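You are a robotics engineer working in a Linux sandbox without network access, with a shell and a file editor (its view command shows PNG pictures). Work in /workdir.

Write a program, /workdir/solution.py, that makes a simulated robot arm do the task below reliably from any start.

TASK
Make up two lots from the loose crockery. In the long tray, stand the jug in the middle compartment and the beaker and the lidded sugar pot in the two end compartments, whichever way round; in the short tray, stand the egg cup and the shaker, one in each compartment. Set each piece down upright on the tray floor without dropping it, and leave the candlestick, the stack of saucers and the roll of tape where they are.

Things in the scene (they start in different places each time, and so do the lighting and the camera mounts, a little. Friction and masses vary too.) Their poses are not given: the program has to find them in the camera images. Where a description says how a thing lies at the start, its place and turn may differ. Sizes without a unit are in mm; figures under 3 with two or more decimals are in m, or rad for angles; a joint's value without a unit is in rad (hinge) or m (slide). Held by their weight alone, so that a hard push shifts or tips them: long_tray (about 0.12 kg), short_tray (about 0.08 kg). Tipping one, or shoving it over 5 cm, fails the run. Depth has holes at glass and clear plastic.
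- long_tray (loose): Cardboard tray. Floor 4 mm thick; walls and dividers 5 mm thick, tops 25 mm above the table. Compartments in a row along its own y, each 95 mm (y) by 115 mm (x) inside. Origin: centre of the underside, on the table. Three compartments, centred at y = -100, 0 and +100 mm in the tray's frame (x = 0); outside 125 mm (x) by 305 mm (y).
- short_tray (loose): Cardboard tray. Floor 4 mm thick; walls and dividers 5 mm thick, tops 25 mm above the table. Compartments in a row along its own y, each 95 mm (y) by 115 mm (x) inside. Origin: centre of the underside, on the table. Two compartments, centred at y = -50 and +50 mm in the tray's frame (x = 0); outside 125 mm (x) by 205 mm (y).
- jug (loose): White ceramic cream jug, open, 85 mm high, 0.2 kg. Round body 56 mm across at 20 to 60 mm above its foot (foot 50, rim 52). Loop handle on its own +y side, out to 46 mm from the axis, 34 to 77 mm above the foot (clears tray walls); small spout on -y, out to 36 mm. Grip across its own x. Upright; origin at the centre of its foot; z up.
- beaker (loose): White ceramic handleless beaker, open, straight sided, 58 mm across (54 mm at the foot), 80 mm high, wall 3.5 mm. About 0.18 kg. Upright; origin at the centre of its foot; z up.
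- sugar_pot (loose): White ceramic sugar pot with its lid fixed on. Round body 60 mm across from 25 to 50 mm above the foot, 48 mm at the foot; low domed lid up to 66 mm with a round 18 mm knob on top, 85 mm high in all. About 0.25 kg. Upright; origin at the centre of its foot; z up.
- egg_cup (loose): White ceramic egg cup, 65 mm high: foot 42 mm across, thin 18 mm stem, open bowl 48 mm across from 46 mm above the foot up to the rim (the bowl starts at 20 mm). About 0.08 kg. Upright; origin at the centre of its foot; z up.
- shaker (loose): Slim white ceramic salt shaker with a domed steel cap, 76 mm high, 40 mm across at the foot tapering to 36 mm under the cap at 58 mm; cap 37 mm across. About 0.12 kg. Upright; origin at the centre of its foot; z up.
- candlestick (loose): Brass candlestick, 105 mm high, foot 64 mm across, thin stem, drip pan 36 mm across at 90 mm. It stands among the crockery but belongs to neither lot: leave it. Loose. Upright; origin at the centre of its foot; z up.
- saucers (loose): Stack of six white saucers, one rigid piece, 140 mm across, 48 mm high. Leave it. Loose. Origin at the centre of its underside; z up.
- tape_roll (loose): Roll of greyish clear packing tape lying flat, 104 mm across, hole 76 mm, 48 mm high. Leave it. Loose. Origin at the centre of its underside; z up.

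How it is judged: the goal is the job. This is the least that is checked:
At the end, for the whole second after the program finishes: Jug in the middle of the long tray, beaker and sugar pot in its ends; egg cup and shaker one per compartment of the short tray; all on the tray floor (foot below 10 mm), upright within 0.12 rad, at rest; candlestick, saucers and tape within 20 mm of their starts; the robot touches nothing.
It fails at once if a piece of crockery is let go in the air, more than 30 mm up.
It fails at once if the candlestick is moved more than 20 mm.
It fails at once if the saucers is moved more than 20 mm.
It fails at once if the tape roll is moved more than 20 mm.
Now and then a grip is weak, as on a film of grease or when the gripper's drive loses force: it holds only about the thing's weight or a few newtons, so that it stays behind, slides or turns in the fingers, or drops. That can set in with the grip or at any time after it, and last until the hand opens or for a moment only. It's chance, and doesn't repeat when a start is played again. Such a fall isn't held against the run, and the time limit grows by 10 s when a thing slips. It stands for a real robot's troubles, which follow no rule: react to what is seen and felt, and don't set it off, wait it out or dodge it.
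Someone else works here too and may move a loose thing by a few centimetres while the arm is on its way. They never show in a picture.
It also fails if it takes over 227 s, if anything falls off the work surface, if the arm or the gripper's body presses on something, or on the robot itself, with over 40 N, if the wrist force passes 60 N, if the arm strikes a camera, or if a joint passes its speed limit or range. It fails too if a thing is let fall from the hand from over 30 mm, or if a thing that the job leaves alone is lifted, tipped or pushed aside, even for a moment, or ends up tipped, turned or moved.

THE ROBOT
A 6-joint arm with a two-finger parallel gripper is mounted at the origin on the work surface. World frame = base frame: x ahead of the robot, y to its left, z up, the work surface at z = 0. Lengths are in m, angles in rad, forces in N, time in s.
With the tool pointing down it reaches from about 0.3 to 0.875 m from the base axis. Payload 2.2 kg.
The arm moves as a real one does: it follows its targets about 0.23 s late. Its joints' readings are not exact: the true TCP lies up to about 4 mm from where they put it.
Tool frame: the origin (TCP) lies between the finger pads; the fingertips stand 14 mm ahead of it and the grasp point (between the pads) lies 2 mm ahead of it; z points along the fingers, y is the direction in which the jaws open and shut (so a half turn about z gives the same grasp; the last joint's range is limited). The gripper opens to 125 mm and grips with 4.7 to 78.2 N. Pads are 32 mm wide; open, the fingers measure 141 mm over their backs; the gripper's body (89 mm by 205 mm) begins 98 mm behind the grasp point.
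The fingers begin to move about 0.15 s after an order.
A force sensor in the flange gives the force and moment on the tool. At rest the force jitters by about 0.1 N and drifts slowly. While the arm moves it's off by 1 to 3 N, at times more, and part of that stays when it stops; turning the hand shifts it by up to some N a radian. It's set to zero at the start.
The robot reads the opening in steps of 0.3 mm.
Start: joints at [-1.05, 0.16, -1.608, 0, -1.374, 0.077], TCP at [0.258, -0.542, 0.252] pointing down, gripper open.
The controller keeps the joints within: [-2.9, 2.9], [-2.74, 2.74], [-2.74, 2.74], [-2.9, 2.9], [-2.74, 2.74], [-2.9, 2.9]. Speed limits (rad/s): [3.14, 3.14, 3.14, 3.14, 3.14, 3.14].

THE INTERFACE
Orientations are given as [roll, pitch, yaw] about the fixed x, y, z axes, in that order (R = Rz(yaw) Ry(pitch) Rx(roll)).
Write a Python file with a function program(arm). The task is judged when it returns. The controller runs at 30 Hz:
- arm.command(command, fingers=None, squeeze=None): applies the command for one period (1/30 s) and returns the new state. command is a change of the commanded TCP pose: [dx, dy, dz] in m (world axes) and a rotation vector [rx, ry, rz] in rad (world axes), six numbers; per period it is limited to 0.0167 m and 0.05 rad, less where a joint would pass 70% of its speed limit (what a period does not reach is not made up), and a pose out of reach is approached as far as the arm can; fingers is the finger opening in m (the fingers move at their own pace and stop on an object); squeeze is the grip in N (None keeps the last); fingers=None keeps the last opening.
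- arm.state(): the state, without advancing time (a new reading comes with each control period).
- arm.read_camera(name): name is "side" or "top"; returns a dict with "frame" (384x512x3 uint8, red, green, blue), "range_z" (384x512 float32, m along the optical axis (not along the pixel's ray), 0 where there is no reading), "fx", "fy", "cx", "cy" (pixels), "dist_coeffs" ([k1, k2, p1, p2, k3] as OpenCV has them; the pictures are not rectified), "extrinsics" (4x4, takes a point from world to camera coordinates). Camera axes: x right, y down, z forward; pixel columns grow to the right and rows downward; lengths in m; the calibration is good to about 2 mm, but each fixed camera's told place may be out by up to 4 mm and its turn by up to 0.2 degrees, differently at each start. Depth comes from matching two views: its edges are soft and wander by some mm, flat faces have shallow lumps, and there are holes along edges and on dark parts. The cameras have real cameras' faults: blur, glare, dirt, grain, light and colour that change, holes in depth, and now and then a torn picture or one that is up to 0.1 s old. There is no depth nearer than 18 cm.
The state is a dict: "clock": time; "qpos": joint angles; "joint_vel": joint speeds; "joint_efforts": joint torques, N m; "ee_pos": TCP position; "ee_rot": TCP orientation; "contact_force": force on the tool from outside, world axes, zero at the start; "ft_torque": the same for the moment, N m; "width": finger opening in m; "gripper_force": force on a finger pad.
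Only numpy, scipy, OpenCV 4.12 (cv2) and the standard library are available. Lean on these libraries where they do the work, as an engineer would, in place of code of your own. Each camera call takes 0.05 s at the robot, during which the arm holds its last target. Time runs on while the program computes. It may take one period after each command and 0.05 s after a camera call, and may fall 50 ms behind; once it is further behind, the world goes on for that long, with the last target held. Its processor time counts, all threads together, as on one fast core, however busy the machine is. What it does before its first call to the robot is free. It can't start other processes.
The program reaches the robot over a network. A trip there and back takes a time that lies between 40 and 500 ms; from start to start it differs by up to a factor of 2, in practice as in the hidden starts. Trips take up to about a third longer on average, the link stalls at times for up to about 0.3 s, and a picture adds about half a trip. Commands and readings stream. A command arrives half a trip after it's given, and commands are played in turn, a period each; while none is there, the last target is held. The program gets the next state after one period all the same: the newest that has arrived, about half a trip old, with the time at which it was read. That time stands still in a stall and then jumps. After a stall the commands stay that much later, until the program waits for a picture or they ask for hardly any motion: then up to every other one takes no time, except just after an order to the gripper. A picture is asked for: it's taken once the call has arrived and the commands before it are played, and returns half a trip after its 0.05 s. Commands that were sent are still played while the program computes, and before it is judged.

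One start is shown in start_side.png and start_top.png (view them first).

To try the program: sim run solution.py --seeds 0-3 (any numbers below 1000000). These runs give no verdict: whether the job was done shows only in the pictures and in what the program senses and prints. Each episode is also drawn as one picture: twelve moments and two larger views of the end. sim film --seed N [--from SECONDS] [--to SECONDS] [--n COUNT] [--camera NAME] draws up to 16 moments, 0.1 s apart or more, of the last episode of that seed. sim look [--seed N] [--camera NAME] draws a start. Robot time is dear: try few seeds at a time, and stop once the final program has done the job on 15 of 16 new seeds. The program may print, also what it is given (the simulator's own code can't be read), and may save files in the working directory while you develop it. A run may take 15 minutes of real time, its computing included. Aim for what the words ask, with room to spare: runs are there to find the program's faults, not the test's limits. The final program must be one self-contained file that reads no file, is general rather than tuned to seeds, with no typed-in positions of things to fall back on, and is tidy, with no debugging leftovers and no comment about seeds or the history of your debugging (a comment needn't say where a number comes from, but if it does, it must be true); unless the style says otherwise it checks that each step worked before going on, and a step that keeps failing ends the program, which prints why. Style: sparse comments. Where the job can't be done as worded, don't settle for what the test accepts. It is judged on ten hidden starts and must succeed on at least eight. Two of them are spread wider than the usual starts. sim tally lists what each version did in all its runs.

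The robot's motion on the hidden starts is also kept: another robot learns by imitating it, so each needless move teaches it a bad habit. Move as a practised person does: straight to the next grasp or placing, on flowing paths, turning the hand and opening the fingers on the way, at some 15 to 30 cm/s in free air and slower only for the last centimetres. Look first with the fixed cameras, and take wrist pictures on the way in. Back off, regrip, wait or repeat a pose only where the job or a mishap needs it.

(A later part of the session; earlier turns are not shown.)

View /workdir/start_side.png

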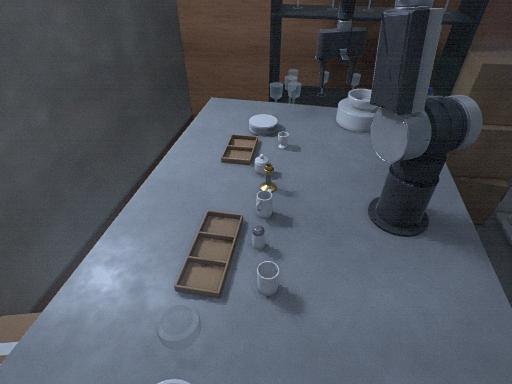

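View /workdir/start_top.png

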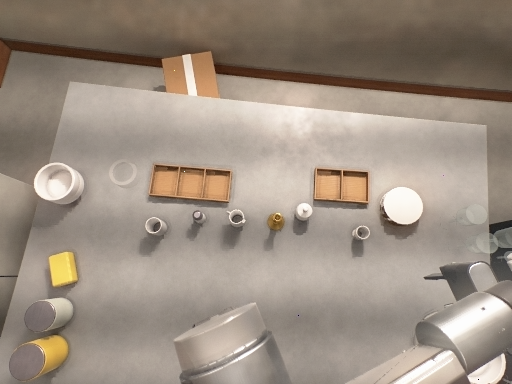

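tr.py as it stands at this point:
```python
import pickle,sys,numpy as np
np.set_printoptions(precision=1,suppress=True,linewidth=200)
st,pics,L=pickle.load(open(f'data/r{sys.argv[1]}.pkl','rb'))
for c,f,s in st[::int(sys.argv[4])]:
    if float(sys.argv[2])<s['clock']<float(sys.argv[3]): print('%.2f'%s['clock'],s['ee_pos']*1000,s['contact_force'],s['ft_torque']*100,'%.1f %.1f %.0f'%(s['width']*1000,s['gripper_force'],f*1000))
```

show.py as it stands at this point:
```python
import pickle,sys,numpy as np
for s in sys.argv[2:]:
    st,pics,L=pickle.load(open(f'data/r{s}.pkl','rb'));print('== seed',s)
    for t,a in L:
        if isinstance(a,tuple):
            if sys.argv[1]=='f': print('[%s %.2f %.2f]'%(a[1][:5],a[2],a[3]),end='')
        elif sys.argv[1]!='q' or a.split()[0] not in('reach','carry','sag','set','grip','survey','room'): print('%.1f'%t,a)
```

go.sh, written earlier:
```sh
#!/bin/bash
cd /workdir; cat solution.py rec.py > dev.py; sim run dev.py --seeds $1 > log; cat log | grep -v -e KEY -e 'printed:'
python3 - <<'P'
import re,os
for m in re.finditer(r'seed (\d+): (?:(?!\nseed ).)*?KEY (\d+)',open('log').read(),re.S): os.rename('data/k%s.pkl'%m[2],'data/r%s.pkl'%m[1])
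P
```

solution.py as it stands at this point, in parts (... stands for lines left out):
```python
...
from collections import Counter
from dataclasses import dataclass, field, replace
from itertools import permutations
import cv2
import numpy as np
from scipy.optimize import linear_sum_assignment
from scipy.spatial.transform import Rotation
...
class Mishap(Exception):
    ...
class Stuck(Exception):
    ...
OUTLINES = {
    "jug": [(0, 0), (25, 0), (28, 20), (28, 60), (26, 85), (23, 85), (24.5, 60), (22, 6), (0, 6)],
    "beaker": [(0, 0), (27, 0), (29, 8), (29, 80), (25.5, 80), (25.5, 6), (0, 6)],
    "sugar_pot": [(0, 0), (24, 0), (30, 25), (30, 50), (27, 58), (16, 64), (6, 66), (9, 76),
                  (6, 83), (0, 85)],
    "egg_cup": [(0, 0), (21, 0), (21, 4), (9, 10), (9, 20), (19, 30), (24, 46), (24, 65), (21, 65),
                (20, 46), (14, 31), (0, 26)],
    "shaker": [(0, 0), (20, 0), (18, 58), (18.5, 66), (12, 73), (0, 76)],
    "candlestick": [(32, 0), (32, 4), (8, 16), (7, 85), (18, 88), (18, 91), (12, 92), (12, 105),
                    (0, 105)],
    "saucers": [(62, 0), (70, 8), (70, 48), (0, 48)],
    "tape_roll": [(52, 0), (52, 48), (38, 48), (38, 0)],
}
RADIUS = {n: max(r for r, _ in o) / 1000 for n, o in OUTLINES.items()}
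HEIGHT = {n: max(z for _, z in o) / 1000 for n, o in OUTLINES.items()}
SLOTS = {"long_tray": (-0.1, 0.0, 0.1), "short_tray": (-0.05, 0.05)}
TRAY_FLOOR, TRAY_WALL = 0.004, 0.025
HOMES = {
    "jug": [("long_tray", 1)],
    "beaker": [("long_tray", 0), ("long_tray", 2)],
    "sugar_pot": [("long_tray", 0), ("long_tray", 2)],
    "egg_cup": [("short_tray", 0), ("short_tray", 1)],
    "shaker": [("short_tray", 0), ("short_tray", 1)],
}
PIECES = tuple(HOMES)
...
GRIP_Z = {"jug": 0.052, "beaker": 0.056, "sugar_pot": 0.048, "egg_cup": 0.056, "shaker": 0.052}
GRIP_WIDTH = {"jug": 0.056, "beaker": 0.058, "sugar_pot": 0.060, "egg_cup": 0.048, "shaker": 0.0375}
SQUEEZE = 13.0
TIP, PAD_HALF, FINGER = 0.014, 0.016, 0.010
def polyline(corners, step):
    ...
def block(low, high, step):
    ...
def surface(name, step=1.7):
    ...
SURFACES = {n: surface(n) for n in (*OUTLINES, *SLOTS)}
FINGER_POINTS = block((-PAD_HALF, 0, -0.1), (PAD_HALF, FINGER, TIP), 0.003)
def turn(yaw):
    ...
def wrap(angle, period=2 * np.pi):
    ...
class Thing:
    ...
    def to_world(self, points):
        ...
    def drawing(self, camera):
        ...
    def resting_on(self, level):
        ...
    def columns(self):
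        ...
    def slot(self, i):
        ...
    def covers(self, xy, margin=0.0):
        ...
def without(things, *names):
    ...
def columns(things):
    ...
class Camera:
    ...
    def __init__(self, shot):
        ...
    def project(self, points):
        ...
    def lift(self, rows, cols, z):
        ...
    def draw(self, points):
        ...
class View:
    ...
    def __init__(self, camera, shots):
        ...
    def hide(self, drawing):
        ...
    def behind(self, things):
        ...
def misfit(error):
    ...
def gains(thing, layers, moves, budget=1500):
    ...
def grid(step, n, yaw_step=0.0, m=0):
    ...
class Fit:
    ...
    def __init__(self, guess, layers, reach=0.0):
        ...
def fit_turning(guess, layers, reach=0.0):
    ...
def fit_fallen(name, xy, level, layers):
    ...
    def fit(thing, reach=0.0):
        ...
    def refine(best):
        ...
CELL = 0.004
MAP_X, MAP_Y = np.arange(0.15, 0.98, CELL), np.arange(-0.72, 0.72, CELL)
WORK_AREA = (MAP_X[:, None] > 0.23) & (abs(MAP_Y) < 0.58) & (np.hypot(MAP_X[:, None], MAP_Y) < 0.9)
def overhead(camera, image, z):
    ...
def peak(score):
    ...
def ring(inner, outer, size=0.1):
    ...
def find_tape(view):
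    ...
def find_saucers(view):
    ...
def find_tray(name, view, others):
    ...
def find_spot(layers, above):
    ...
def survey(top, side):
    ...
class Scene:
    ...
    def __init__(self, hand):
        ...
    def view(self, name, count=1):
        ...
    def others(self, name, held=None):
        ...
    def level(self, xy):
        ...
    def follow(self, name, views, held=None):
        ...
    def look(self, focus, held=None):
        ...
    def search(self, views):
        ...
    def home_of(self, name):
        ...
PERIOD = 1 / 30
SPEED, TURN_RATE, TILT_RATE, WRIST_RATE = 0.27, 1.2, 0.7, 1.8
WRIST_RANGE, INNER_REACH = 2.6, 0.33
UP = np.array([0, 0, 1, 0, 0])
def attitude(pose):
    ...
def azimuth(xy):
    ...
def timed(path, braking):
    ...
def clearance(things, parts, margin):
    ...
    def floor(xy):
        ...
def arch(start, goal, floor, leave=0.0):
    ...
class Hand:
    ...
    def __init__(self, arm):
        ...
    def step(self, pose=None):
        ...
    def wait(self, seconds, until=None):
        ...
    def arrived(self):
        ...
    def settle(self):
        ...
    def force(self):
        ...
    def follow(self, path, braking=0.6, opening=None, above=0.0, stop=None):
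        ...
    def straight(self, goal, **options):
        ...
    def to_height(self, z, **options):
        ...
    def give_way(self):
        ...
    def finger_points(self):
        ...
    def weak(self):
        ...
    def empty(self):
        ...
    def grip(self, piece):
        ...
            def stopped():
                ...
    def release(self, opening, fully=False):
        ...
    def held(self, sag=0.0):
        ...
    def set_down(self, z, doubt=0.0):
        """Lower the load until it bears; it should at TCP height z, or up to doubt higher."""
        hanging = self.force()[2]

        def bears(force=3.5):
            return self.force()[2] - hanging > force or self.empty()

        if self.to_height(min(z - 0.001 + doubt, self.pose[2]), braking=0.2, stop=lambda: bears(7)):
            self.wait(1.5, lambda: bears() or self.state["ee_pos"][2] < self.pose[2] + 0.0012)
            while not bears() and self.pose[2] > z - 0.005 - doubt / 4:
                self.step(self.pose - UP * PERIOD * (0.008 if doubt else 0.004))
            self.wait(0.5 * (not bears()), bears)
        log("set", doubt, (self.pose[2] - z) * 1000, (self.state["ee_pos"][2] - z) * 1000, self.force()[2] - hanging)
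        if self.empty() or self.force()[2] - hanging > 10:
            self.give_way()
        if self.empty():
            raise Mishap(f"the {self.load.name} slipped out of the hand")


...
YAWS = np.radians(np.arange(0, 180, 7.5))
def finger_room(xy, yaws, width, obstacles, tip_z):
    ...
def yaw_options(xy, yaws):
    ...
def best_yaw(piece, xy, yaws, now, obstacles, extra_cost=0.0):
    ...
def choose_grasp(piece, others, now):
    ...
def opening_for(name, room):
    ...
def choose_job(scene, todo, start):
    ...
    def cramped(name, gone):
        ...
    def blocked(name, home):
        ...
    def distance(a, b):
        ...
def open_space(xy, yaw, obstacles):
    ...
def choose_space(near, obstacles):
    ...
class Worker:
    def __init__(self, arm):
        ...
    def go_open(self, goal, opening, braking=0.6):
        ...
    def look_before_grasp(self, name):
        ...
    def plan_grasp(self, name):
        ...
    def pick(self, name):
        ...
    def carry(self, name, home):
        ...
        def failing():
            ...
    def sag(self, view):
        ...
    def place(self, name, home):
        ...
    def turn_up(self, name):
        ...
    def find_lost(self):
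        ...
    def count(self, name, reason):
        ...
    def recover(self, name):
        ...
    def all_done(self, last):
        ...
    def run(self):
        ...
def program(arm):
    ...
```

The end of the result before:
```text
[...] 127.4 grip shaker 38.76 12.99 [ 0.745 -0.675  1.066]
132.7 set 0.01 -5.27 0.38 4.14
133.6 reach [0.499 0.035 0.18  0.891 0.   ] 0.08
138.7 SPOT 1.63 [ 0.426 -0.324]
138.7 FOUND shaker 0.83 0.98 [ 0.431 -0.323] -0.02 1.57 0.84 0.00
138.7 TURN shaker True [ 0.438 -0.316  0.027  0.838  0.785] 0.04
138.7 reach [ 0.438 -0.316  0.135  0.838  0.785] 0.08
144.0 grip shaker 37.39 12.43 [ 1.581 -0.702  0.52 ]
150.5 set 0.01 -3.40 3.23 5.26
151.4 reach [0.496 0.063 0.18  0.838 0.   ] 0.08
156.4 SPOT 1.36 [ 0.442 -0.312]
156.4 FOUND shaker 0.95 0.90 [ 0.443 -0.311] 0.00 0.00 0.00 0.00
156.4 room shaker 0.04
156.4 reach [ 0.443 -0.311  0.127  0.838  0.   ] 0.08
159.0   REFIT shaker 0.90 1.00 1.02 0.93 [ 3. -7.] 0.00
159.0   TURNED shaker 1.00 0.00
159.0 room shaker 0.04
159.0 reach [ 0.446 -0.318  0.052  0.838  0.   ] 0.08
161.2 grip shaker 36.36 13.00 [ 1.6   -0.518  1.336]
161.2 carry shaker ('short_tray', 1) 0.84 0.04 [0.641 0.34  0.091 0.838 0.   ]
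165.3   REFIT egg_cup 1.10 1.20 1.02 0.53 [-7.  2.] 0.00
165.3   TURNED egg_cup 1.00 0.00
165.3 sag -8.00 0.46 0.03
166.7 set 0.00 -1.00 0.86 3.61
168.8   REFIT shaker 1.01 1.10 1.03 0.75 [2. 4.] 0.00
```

```bash
cd /workdir; sim film --seed 12 --from 70 --to 83 --n 12 --camera side; cat > q.py <<'E'
import pickle,sys,numpy as np
np.set_printoptions(precision=2,suppress=True,linewidth=200)
for sd in sys.argv[1:]:
    st,pics,L=pickle.load(open(f'data/r{sd}.pkl','rb'))
    q=np.array([s['qpos'] for _,_,s in st]);v=np.array([s['joint_vel'] for _,_,s in st]);t=np.array([s['clock'] for _,_,s in st])
    f=np.array([s['contact_force'] for _,_,s in st])
    print(sd,q.min(0),q.max(0),abs(v).max(0),t[abs(v).max(1).argmax()],'F',t[np.linalg.norm(f,axis=1).argmax()])
E
python3 q.py 12; python3 tr.py 12 72 81 8
```

View /workdir/pics/film_26_12.png

```text
picture: /workdir/pics/part_1_12.png
12 [-1.1  -0.4  -2.51 -0.75 -1.68 -2.29] [ 0.66  0.69 -1.39  0.78 -0.87  2.59] [1.03 0.76 0.82 0.89 0.63 2.02] 58.5 F 133.25
72.16 [ 281.5 -217.8   35.3] [-0.2  1.5  1. ] [-114.5   34.2    1.4] 100.2 0.0 42
72.47 [ 281.6 -218.    33.6] [-0.4  1.4  0.5] [-113.    34.2   -0.3] 72.4 0.0 42
72.73 [ 281.8 -218.    33.6] [-0.6  1.1  1.8] [-103.2   31.3   -0.6] 55.6 13.9 42
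73.01 [ 281.8 -218.    33.6] [-0.6  0.9  2.1] [-101.5   31.5    0.4] 55.6 14.0 42
73.25 [ 281.8 -218.5   35. ] [-1.3  0.8 -3.4] [-171.5   55.1    1.7] 55.6 13.3 42
73.51 [ 281.9 -218.4   60. ] [-0.9  0.9 -2.6] [-150.7   49.7   -0.6] 55.6 13.3 42
73.79 [ 280.3 -218.3   84. ] [-1.   1.2 -2.3] [-147.    51.7    5. ] 55.6 13.3 42
74.08 [ 280.2 -216.8   87.9] [-0.7  0.3 -2.6] [-125.1   37.5   -0.1] 55.6 13.3 42
74.34 [ 279.4 -215.7   88.1] [ 0.7  1.2 -1.6] [-91.   26.9   2.4] 55.6 13.3 42
74.58 [ 278.3 -215.1   87.8] [-0.6  1.3 -2.1] [-57.4  14.8   2.9] 55.6 13.3 42
74.83 [ 277.4 -214.6   87.4] [-0.1  1.3 -2. ] [-15.6   2.7   2.6] 55.6 13.2 42
75.13 [ 276.3 -215.5   86.9] [-1.7  0.8 -2.4] [ 19.3 -13.2   2.7] 55.6 13.2 42
75.38 [ 277.7 -216.3   87.1] [-1.   0.2 -2.4] [ 51.9 -26.2   4.5] 55.6 13.2 42
75.65 [ 278.5 -216.6   87. ] [-1.2  1.9 -2.5] [ 92.1 -35.6   4.8] 55.6 13.2 42
75.92 [ 277.2 -217.    86. ] [-1.2  1.1 -2.4] [127.5 -42.    0.9] 55.6 13.2 42
76.21 [ 279.2 -217.5   79.4] [-1.6 -0.9 -0.9] [137.1 -47.    0.9] 55.6 13.2 42
76.22 [ 279.2 -217.6   78.3] [-1.3 -0.  -2.1] [141.6 -49.    1.8] 55.6 13.2 42
76.73 [ 281.6 -217.9   68.6] [-0.6  0.6 -2.1] [147.8 -51.3   3.5] 55.6 13.2 42
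76.99 [ 281.6 -217.9   68.3] [-0.4  0.9 -2.4] [146.7 -51.2   4.2] 55.6 13.2 42
77.27 [ 281.8 -217.7   63. ] [-0.2  0.5 -2.3] [149.  -51.    3.1] 55.6 13.2 42
77.53 [ 281.9 -217.7   59.6] [-0.3  0.6 -2.3] [148.2 -50.6   4.2] 55.6 13.2 42
77.81 [ 282.  -217.6   59.4] [-0.5  0.5 -2.2] [148.4 -50.9   2.8] 55.6 13.2 42
78.03 [ 282.1 -217.6   59.2] [-0.2  0.6 -2. ] [146.8 -49.9   3.7] 55.6 13.2 42
78.34 [ 281.8 -217.8   57.1] [-0.4  1.1 -2. ] [148.5 -51.3   3. ] 55.6 13.2 42
78.57 [ 281.8 -217.9   55.5] [-0.8  0.5 -2.1] [148.3 -50.6   2.6] 55.6 13.2 42
78.88 [ 281.8 -217.9   53.1] [-0.7  0.5 -1.9] [148.  -51.5   3. ] 55.6 13.2 42
79.12 [ 281.7 -217.9   51. ] [-0.8  0.8 -2.5] [148.6 -51.3   2.4] 55.6 13.2 42
79.39 [ 281.7 -217.9   48.9] [-0.4  0.9 -2.2] [147.5 -50.6   4.3] 55.6 13.2 42
79.67 [ 281.6 -218.4   47.6] [-0.5  1.5  2.3] [ 81.  -22.3   0.4] 55.6 13.6 96
79.89 [ 281.6 -219.2   47.2] [-0.   3.2  9.9] [-29.8  28.2  -5.1] 55.6 14.1 96
80.20 [ 281.7 -220.3   46.6] [ 0.7  4.5 16.8] [-126.3   59.9   -3. ] 55.6 14.2 96
80.47 [ 281.3 -218.    41.7] [-1.3  0.7 -0.5] [107.1 -32.7  -1.9] 95.4 0.0 96
80.69 [ 281.8 -217.9   41.8] [0.1 0.2 0. ] [103.9 -38.2   6.3] 96.0 0.0 96
80.99 [ 281.2 -217.8   41.8] [-0.5  0.8 -0.7] [110.8 -37.9   3.2] 96.0 0.0 96
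```

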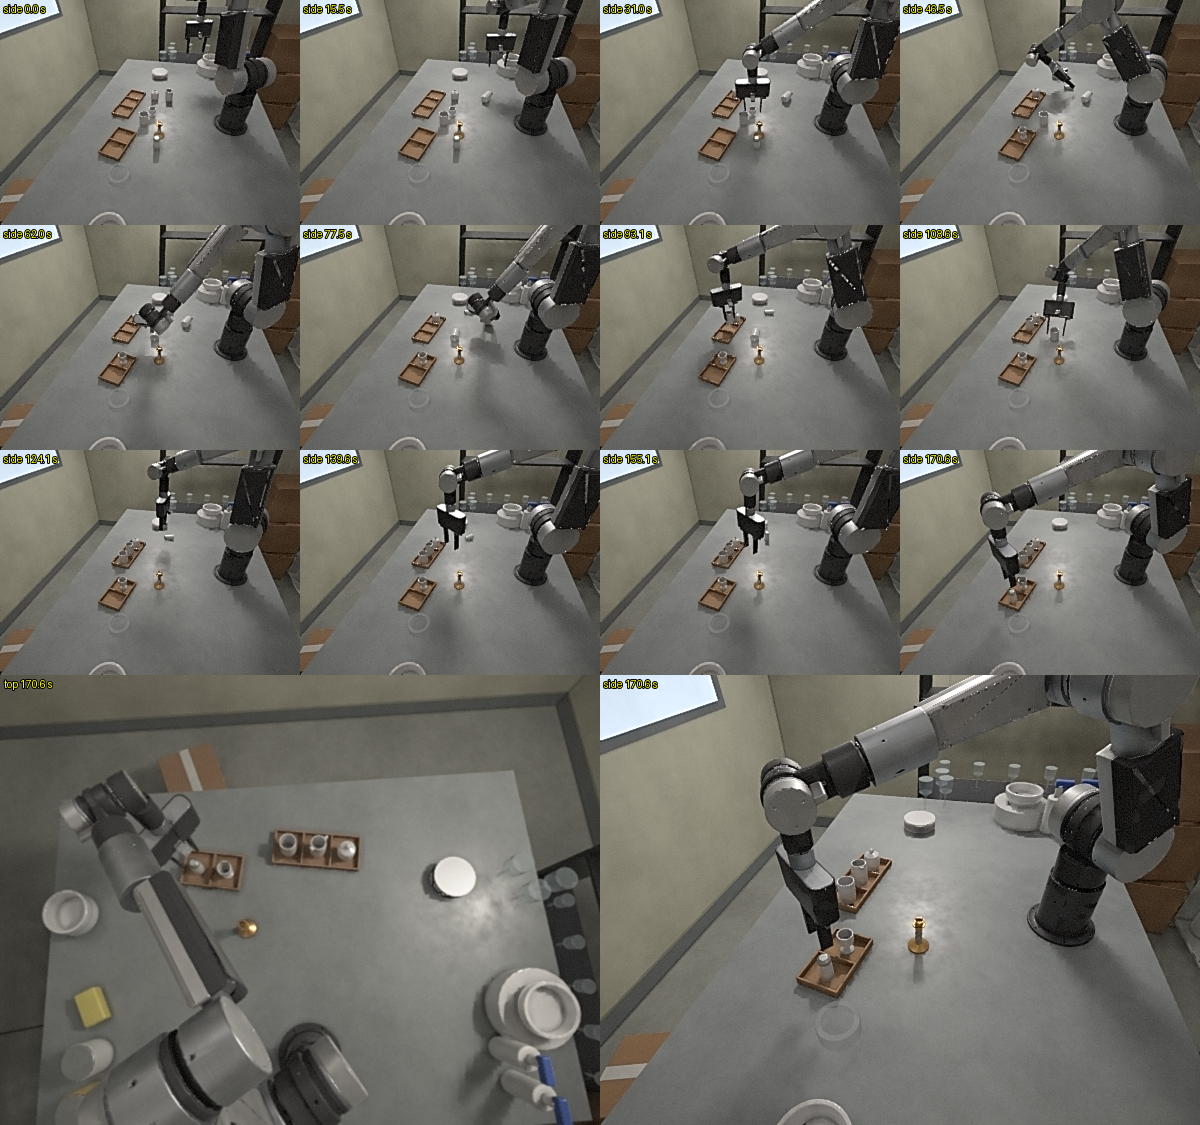

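```bash
cd /workdir; python3 - <<'E'
s=open('solution.py').read()
s=s.replace('''if self.empty() or self.force()[2] - hanging > 10:''','''if self.empty() or self.state["ee_pos"][2] > self.pose[2] + 0.003:''')
open('solution.py','w').write(s)
E
echo '{"sugar_pot":["table",-70],"egg_cup":["tray",80],"beaker":["edge",0]}' > cfg.json; ./go.sh 13 topple.py; python3 show.py a 13 | grep -v -e sag -e room -e reach| cut -c1-150; echo '{"sugar_pot":["edge",-70],"shaker":["tray",200],"beaker":["tray",160]}' > cfg.json; ./go.sh 14 topple.py; python3 show.py a 14 | grep -v -e sag -e room -e reach| cut -c1-150; python3 q.py 13 14
```

```text
seed 13: stopped at 166.90 s: the program stopped with an error, or used up its computing time (166.9 s, 2.33 s of it while the program computed)
  peaks (forces smoothed over 0.04 s; joint_speed as a share of its limit): {'wrist_N': 27.54, 'joint_speed': 0.45}; upsets: ['jug was moved 32 mm at 65.2 s']
    Traceback (most recent call last):
      File "/workdir/dev.py", line 1108, in program
        _pk.dump((r.steps,r.pics,_LOG),open("data/k%d.pkl"%k,"wb"))
        ~~~~~~~~^^^^^^^^^^^^^^^^^^^^^^^^^^^^^^^^^^^^^^^^^^^^^^^^^^^
    OSError: [Errno 27] File too large
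    Mishap: the shaker slipped out of the hand
    Mishap: TEST topple sugar_pot
    Mishap: TEST topple beaker
    Mishap: TEST topple egg_cup
    Mishap: the beaker slipped out of the hand
    Done: all five pieces stand in their compartments.
seed 13 drawn, picture: /workdir/pics/film_27_13.png
1 run
seed 14: ran (170.97 s, 2.62 s of it while the program computed)
  peaks (forces smoothed over 0.04 s; joint_speed as a share of its limit): {'wrist_N': 28.57, 'joint_speed': 0.69}
    Mishap: TEST topple sugar_pot
    Mishap: TEST topple shaker
    Mishap: TEST topple beaker
    Mishap: the shaker slipped out of the hand
    Done: all five pieces stand in their compartments.
seed 14 drawn, picture: /workdir/pics/film_28_14.png
1 run
== seed 14
0.0 survey 0.80 3.23 {'saucers': [0.625, 0.498], 'long_tray': [0.536, -0.237], 'short_tray': [0.689, 0.072], 'sugar_pot': [0.398, 0.146], 'jug': [0.38
6.8 grip jug 53.51 13.01 [-0.488  0.31   1.35 ]
6.8 carry jug ('long_tray', 1) -0.96 0.04 [ 0.536 -0.237  0.091 -0.96   0.   ]
10.2 set 0.00 -1.00 0.74 5.30
15.8 grip sugar_pot 59.34 13.00 [-0.503 -0.292  0.694]
21.6 MISHAP TEST topple sugar_pot
23.6 SPOT 1.19 [ 0.526 -0.124]
23.6 FOUND sugar_pot 0.92 0.28 [ 0.524 -0.148] -0.01 1.57 4.19 0.00
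28.0 SPOT 2.39 [ 0.526 -0.132]
28.0 FOUND sugar_pot 0.98 0.79 [ 0.537 -0.14 ] -0.01 1.57 0.17 0.00
32.8 grip egg_cup 46.30 12.80 [-0.496  0.071  0.824]
32.8 carry egg_cup ('short_tray', 0) -1.52 0.04 [ 0.694  0.022  0.095 -1.524  0.   ]
36.4 set 0.00 -1.00 0.88 4.31
41.9 grip shaker 36.70 13.01 [-0.314 -0.441  1.064]
49.1 MISHAP TEST topple shaker
54.4   REFIT egg_cup 0.78 0.90 0.93 1.43 [-4.  6.] 0.00
54.4   TURNED egg_cup 1.00 0.00
54.4 SPOT 1.99 [0.658 0.092]
54.4 FOUND shaker 1.01 0.72 [0.659 0.088] -0.00 1.22 3.42 0.00
59.1 grip beaker 57.97 12.85 [0.244 0.1   1.898]
65.7 MISHAP TEST topple beaker
70.6 SPOT 2.29 [ 0.522 -0.328]
70.6 FOUND beaker 0.93 0.60 [ 0.53  -0.332] 0.00 0.00 0.00 0.00
70.6 TURN sugar_pot False [ 0.538 -0.14   0.043  0.175  0.   ] 0.02
75.8 grip sugar_pot 59.34 13.00 [-0.022 -1.313  4.465]
81.9 set 0.01 -5.53 0.92 5.20
87.7 SPOT 2.52 [0.458 0.048]
87.7 FOUND sugar_pot 0.95 0.99 [0.458 0.045] -0.01 1.36 1.64 0.00
87.7 TURN sugar_pot True [0.458 0.046 0.037 1.641 0.785] 0.04
93.0 grip sugar_pot 59.34 12.98 [0.453 0.151 1.115]
98.2 set 0.01 4.87 9.37 3.62
103.6 SPOT 2.40 [0.454 0.056]
103.6 FOUND sugar_pot 0.96 0.97 [0.457 0.051] 0.00 0.00 0.00 0.00
108.0 grip sugar_pot 59.68 12.92 [0.028 0.675 2.145]
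108.0 carry sugar_pot ('long_tray', 2) 1.35 0.04 [ 0.517 -0.139  0.087  1.351  0.   ]
110.5   REFIT long_tray 0.57 0.61 0.60 0.42 [0. 2.] -0.06
111.9 set 0.00 -1.00 0.33 6.57
112.5 TURN shaker False [ 0.65   0.085  0.043  0.279 -0.   ] 0.01
115.1   REFIT sugar_pot 0.85 0.95 0.96 0.66 [-5.  0.] 0.00
117.4 grip shaker 36.70 12.98 [ 0.567 -0.399  0.197]
118.4 MISHAP the shaker slipped out of the hand
123.6   REFIT sugar_pot 0.83 0.93 0.93 1.58 [-5.  1.] 0.00
123.6 SPOT 2.00 [0.666 0.096]
123.6 FOUND shaker 1.04 0.73 [0.661 0.09 ] -0.00 1.22 3.42 0.00
123.6 TURN shaker False [ 0.652  0.087  0.043  0.279 -0.   ] 0.01
129.0 grip shaker 36.70 12.76 [ 0.609 -0.438  0.767]
135.2 set 0.01 -6.07 -0.85 5.46
140.7   REFIT sugar_pot 0.86 0.99 0.97 1.50 [-6.  0.] 0.00
140.7 SPOT 1.72 [0.486 0.128]
140.7 FOUND shaker 0.86 1.00 [0.486 0.12 ] -0.02 1.64 4.92 0.00
140.7 TURN shaker True [ 0.488  0.11   0.027  1.78  -0.785] 0.04
146.3 grip shaker 37.04 12.99 [0.054 0.836 0.56 ]
153.4 set 0.01 -7.93 -2.47 3.75
159.1   REFIT sugar_pot 0.94 1.04 0.98 1.29 [-6.  0.] 0.00
159.1   REFIT long_tray 0.59 0.64 0.70 0.62 [ 2. -2.] -0.02
159.1 SPOT 1.42 [0.49  0.108]
159.1 FOUND shaker 0.85 0.93 [0.491 0.106] 0.00 0.00 0.00 0.00
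163.5 grip shaker 36.70 12.73 [0.991 0.907 0.745]
163.5 carry shaker ('short_tray', 1) 1.47 0.04 [0.683 0.121 0.091 1.472 0.   ]
167.1 set 0.00 -1.00 0.50 4.22
Traceback (most recent call last):
  File "/workdir/show.py", line 3, in <module>
    st,pics,L=pickle.load(open(f'data/r{s}.pkl','rb'));print('== seed',s)
              ~~~~~~~~~~~^^^^^^^^^^^^^^^^^^^^^^^^^^^^^
_pickle.UnpicklingError: pickle data was truncated
Traceback (most recent call last):
  File "/workdir/q.py", line 4, in <module>
    st,pics,L=pickle.load(open(f'data/r{sd}.pkl','rb'))
              ~~~~~~~~~~~^^^^^^^^^^^^^^^^^^^^^^^^^^^^^^
_pickle.UnpicklingError: pickle data was truncated
```

View /workdir/pics/film_27_13.png

View /workdir/pics/film_28_14.png

```bash
cd /workdir; python3 q.py 14; python3 tr.py 14 116.8 119 3; wc -l solution.py
```

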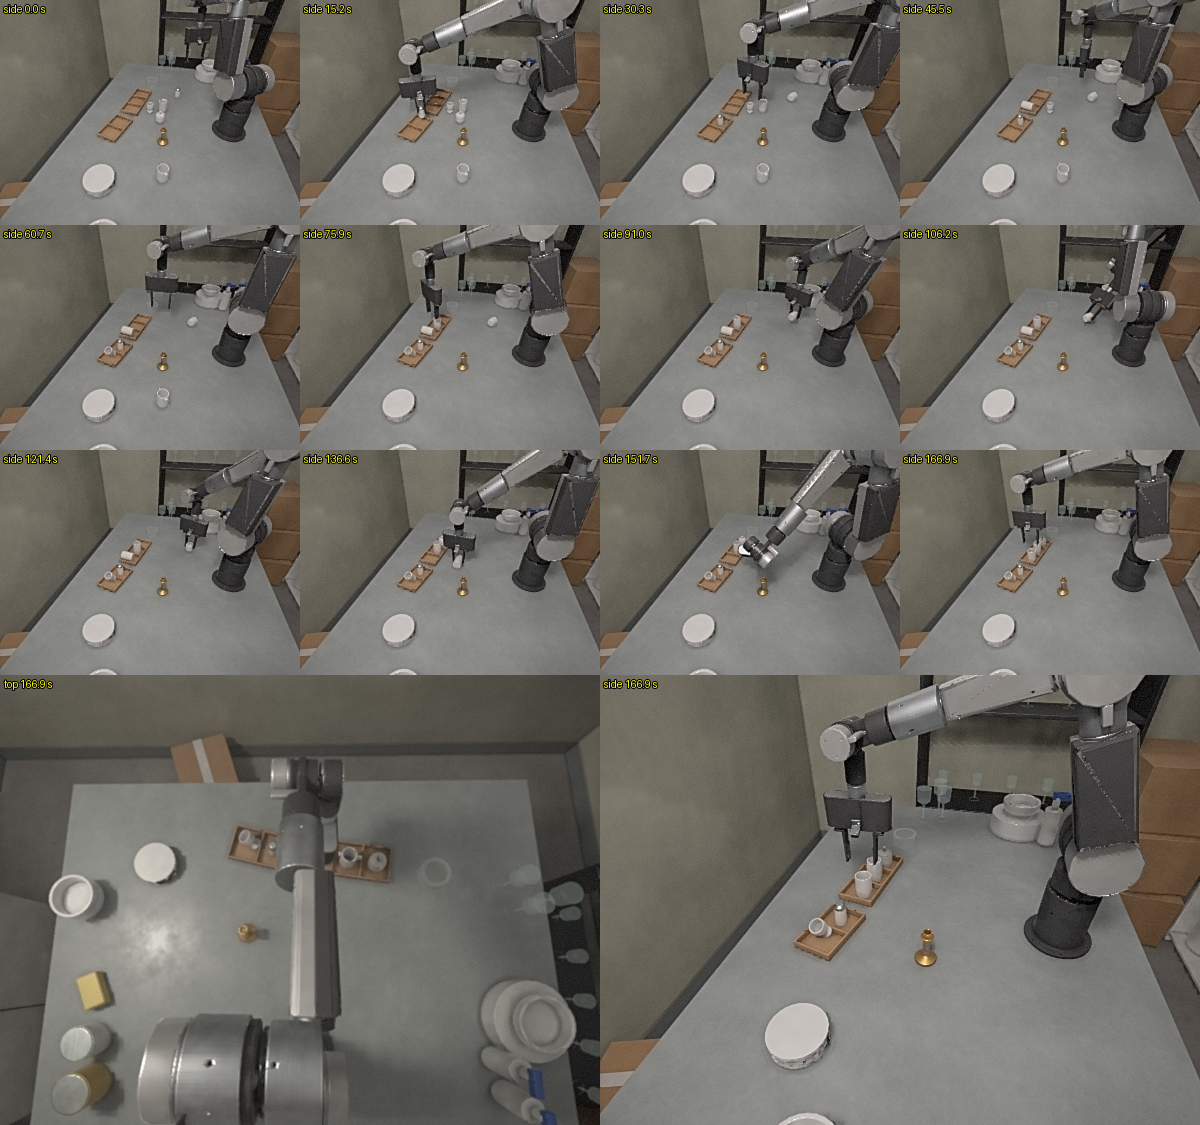

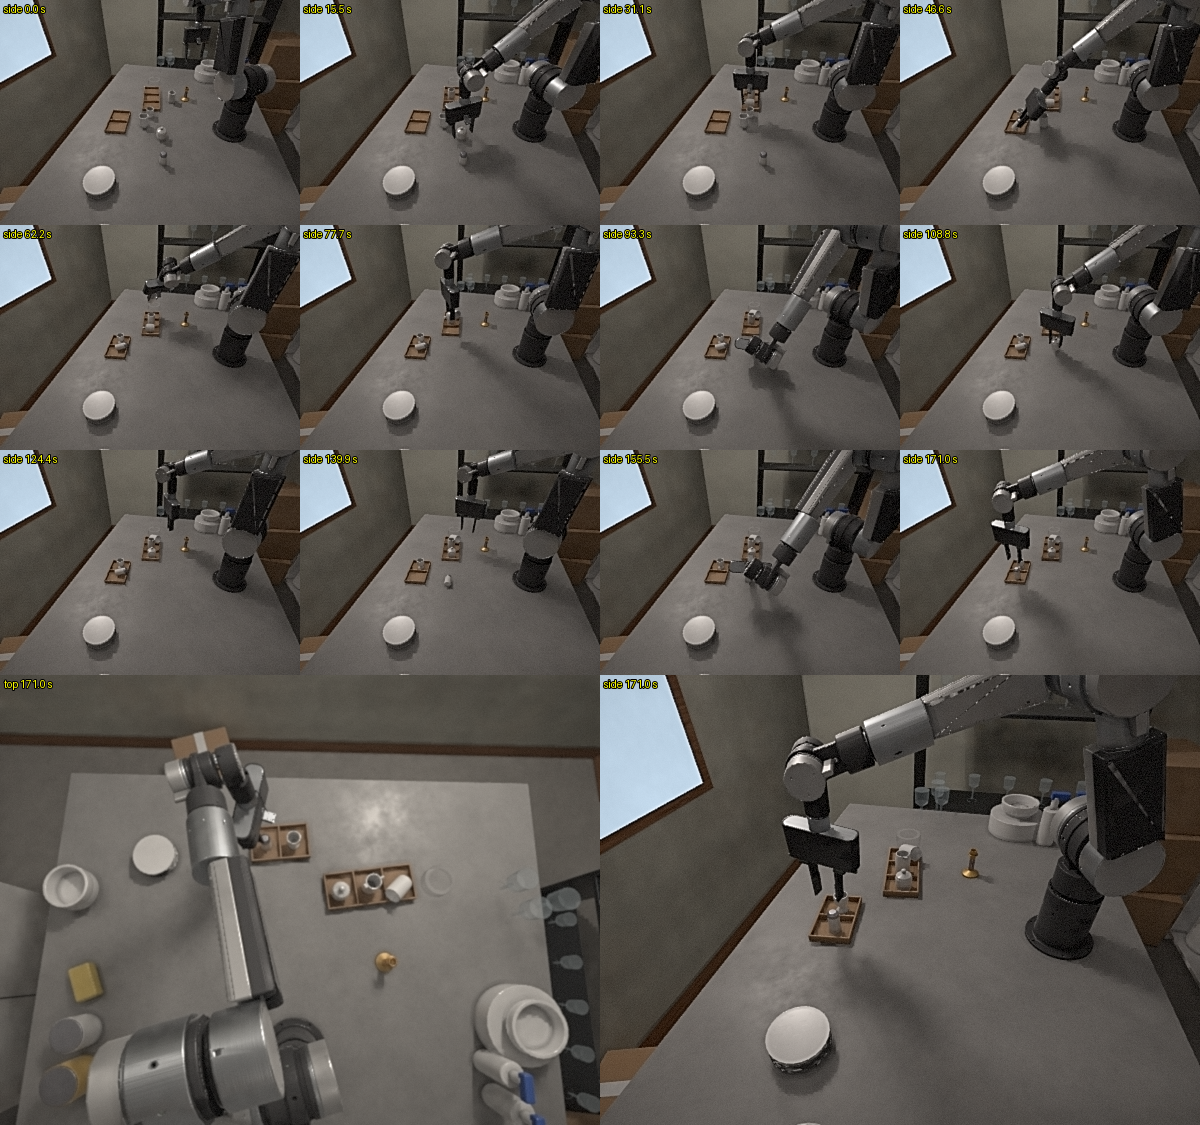

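```text
14 [-1.05 -0.26 -2.33 -1.29 -1.42 -2.28] [ 0.83  0.55 -1.48  0.76 -0.27  1.83] [1.06 0.77 0.71 1.49 0.89 2.18] 44.5167 F 82.325
116.97 [649.7  85.2  45.2] [ 0.5 -0.3 -0.5] [12.  -7.8 -0.7] 51.8 0.0 24
117.05 [649.8  85.3  44.2] [-0.2  0.1  0.1] [14.  -7.8  0.4] 51.8 0.0 24
117.15 [649.7  85.2  43.4] [ 0.2 -0.2 -0.3] [12.7 -7.8 -0.3] 51.8 0.0 24
117.25 [649.7  85.3  43.2] [ 0.3 -0.1 -0.1] [13.2 -8.2  0.1] 50.1 0.0 24
117.35 [649.9  85.1  43.3] [0.6 0.1 0.2] [15.2 -8.4  0.5] 36.7 13.0 24
117.45 [649.9  85.1  43.2] [ 0.8 -0.2  0.2] [12.5 -9.9 -0.3] 36.7 13.0 24
117.53 [649.8  85.3  43.1] [0.1 0.8 0. ] [23.9 -1.9 -1.2] 36.7 8.4 24
117.65 [649.6  85.2  42.8] [ 0.2 -0.1  0.2] [27.4 -3.2 -0.2] 36.7 6.7 24
117.76 [649.6  85.2  42.8] [0.1 0.2 0.1] [22.8 -4.3 -0.8] 36.7 6.6 24
117.81 [649.6  85.2  42.8] [0.3 0.5 0.2] [24.7 -3.5 -1. ] 36.7 6.6 24
117.91 [649.6  85.2  42.8] [0.2 0.1 0.2] [23.  -3.5 -1. ] 36.7 6.6 24
118.04 [648.5  84.9  44.4] [ 0.6 -0.3 -1.3] [18.5 -1.5 -0.6] 36.4 6.6 24
118.15 [647.   84.5  49.8] [-0.3 -0.2 -2.8] [16.9  0.3  0.2] 36.4 6.6 24
118.22 [647.3  84.6  57.2] [ 0.1  0.3 -1.5] [14.3 -6.8 -2.1] 36.0 6.6 24
118.29 [649.   84.8  70. ] [ 0.1 -0.6 -2.6] [ 21.  -13.   -0.1] 27.8 0.0 24
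118.40 [649.7  85.1  92.3] [ 2.3 -0.4 -2. ] [14.1 -5.3 -1.2] 24.0 0.0 24
118.55 [651.1  85.3 125.6] [0.2 0.3 0.2] [12.4 -9.1 -0.7] 23.7 0.0 24
118.66 [651.4  85.3 144.3] [ 1.1  0.  -0.6] [ 11.7 -10.4  -0.7] 23.7 0.0 24
118.76 [649.6  85.4 155. ] [ 2.8 -0.6 -0.7] [ 11.8 -23.4  -0.5] 23.7 0.0 24
118.86 [642.   86.3 161.8] [ 1.5 -0.8 -0.6] [13.  -8.8 -2.3] 23.7 0.0 24
118.96 [631.8  87.  165.1] [-0.6 -0.5  0.1] [11.6 14.8 -1.6] 23.7 0.0 24
1068 solution.py
```

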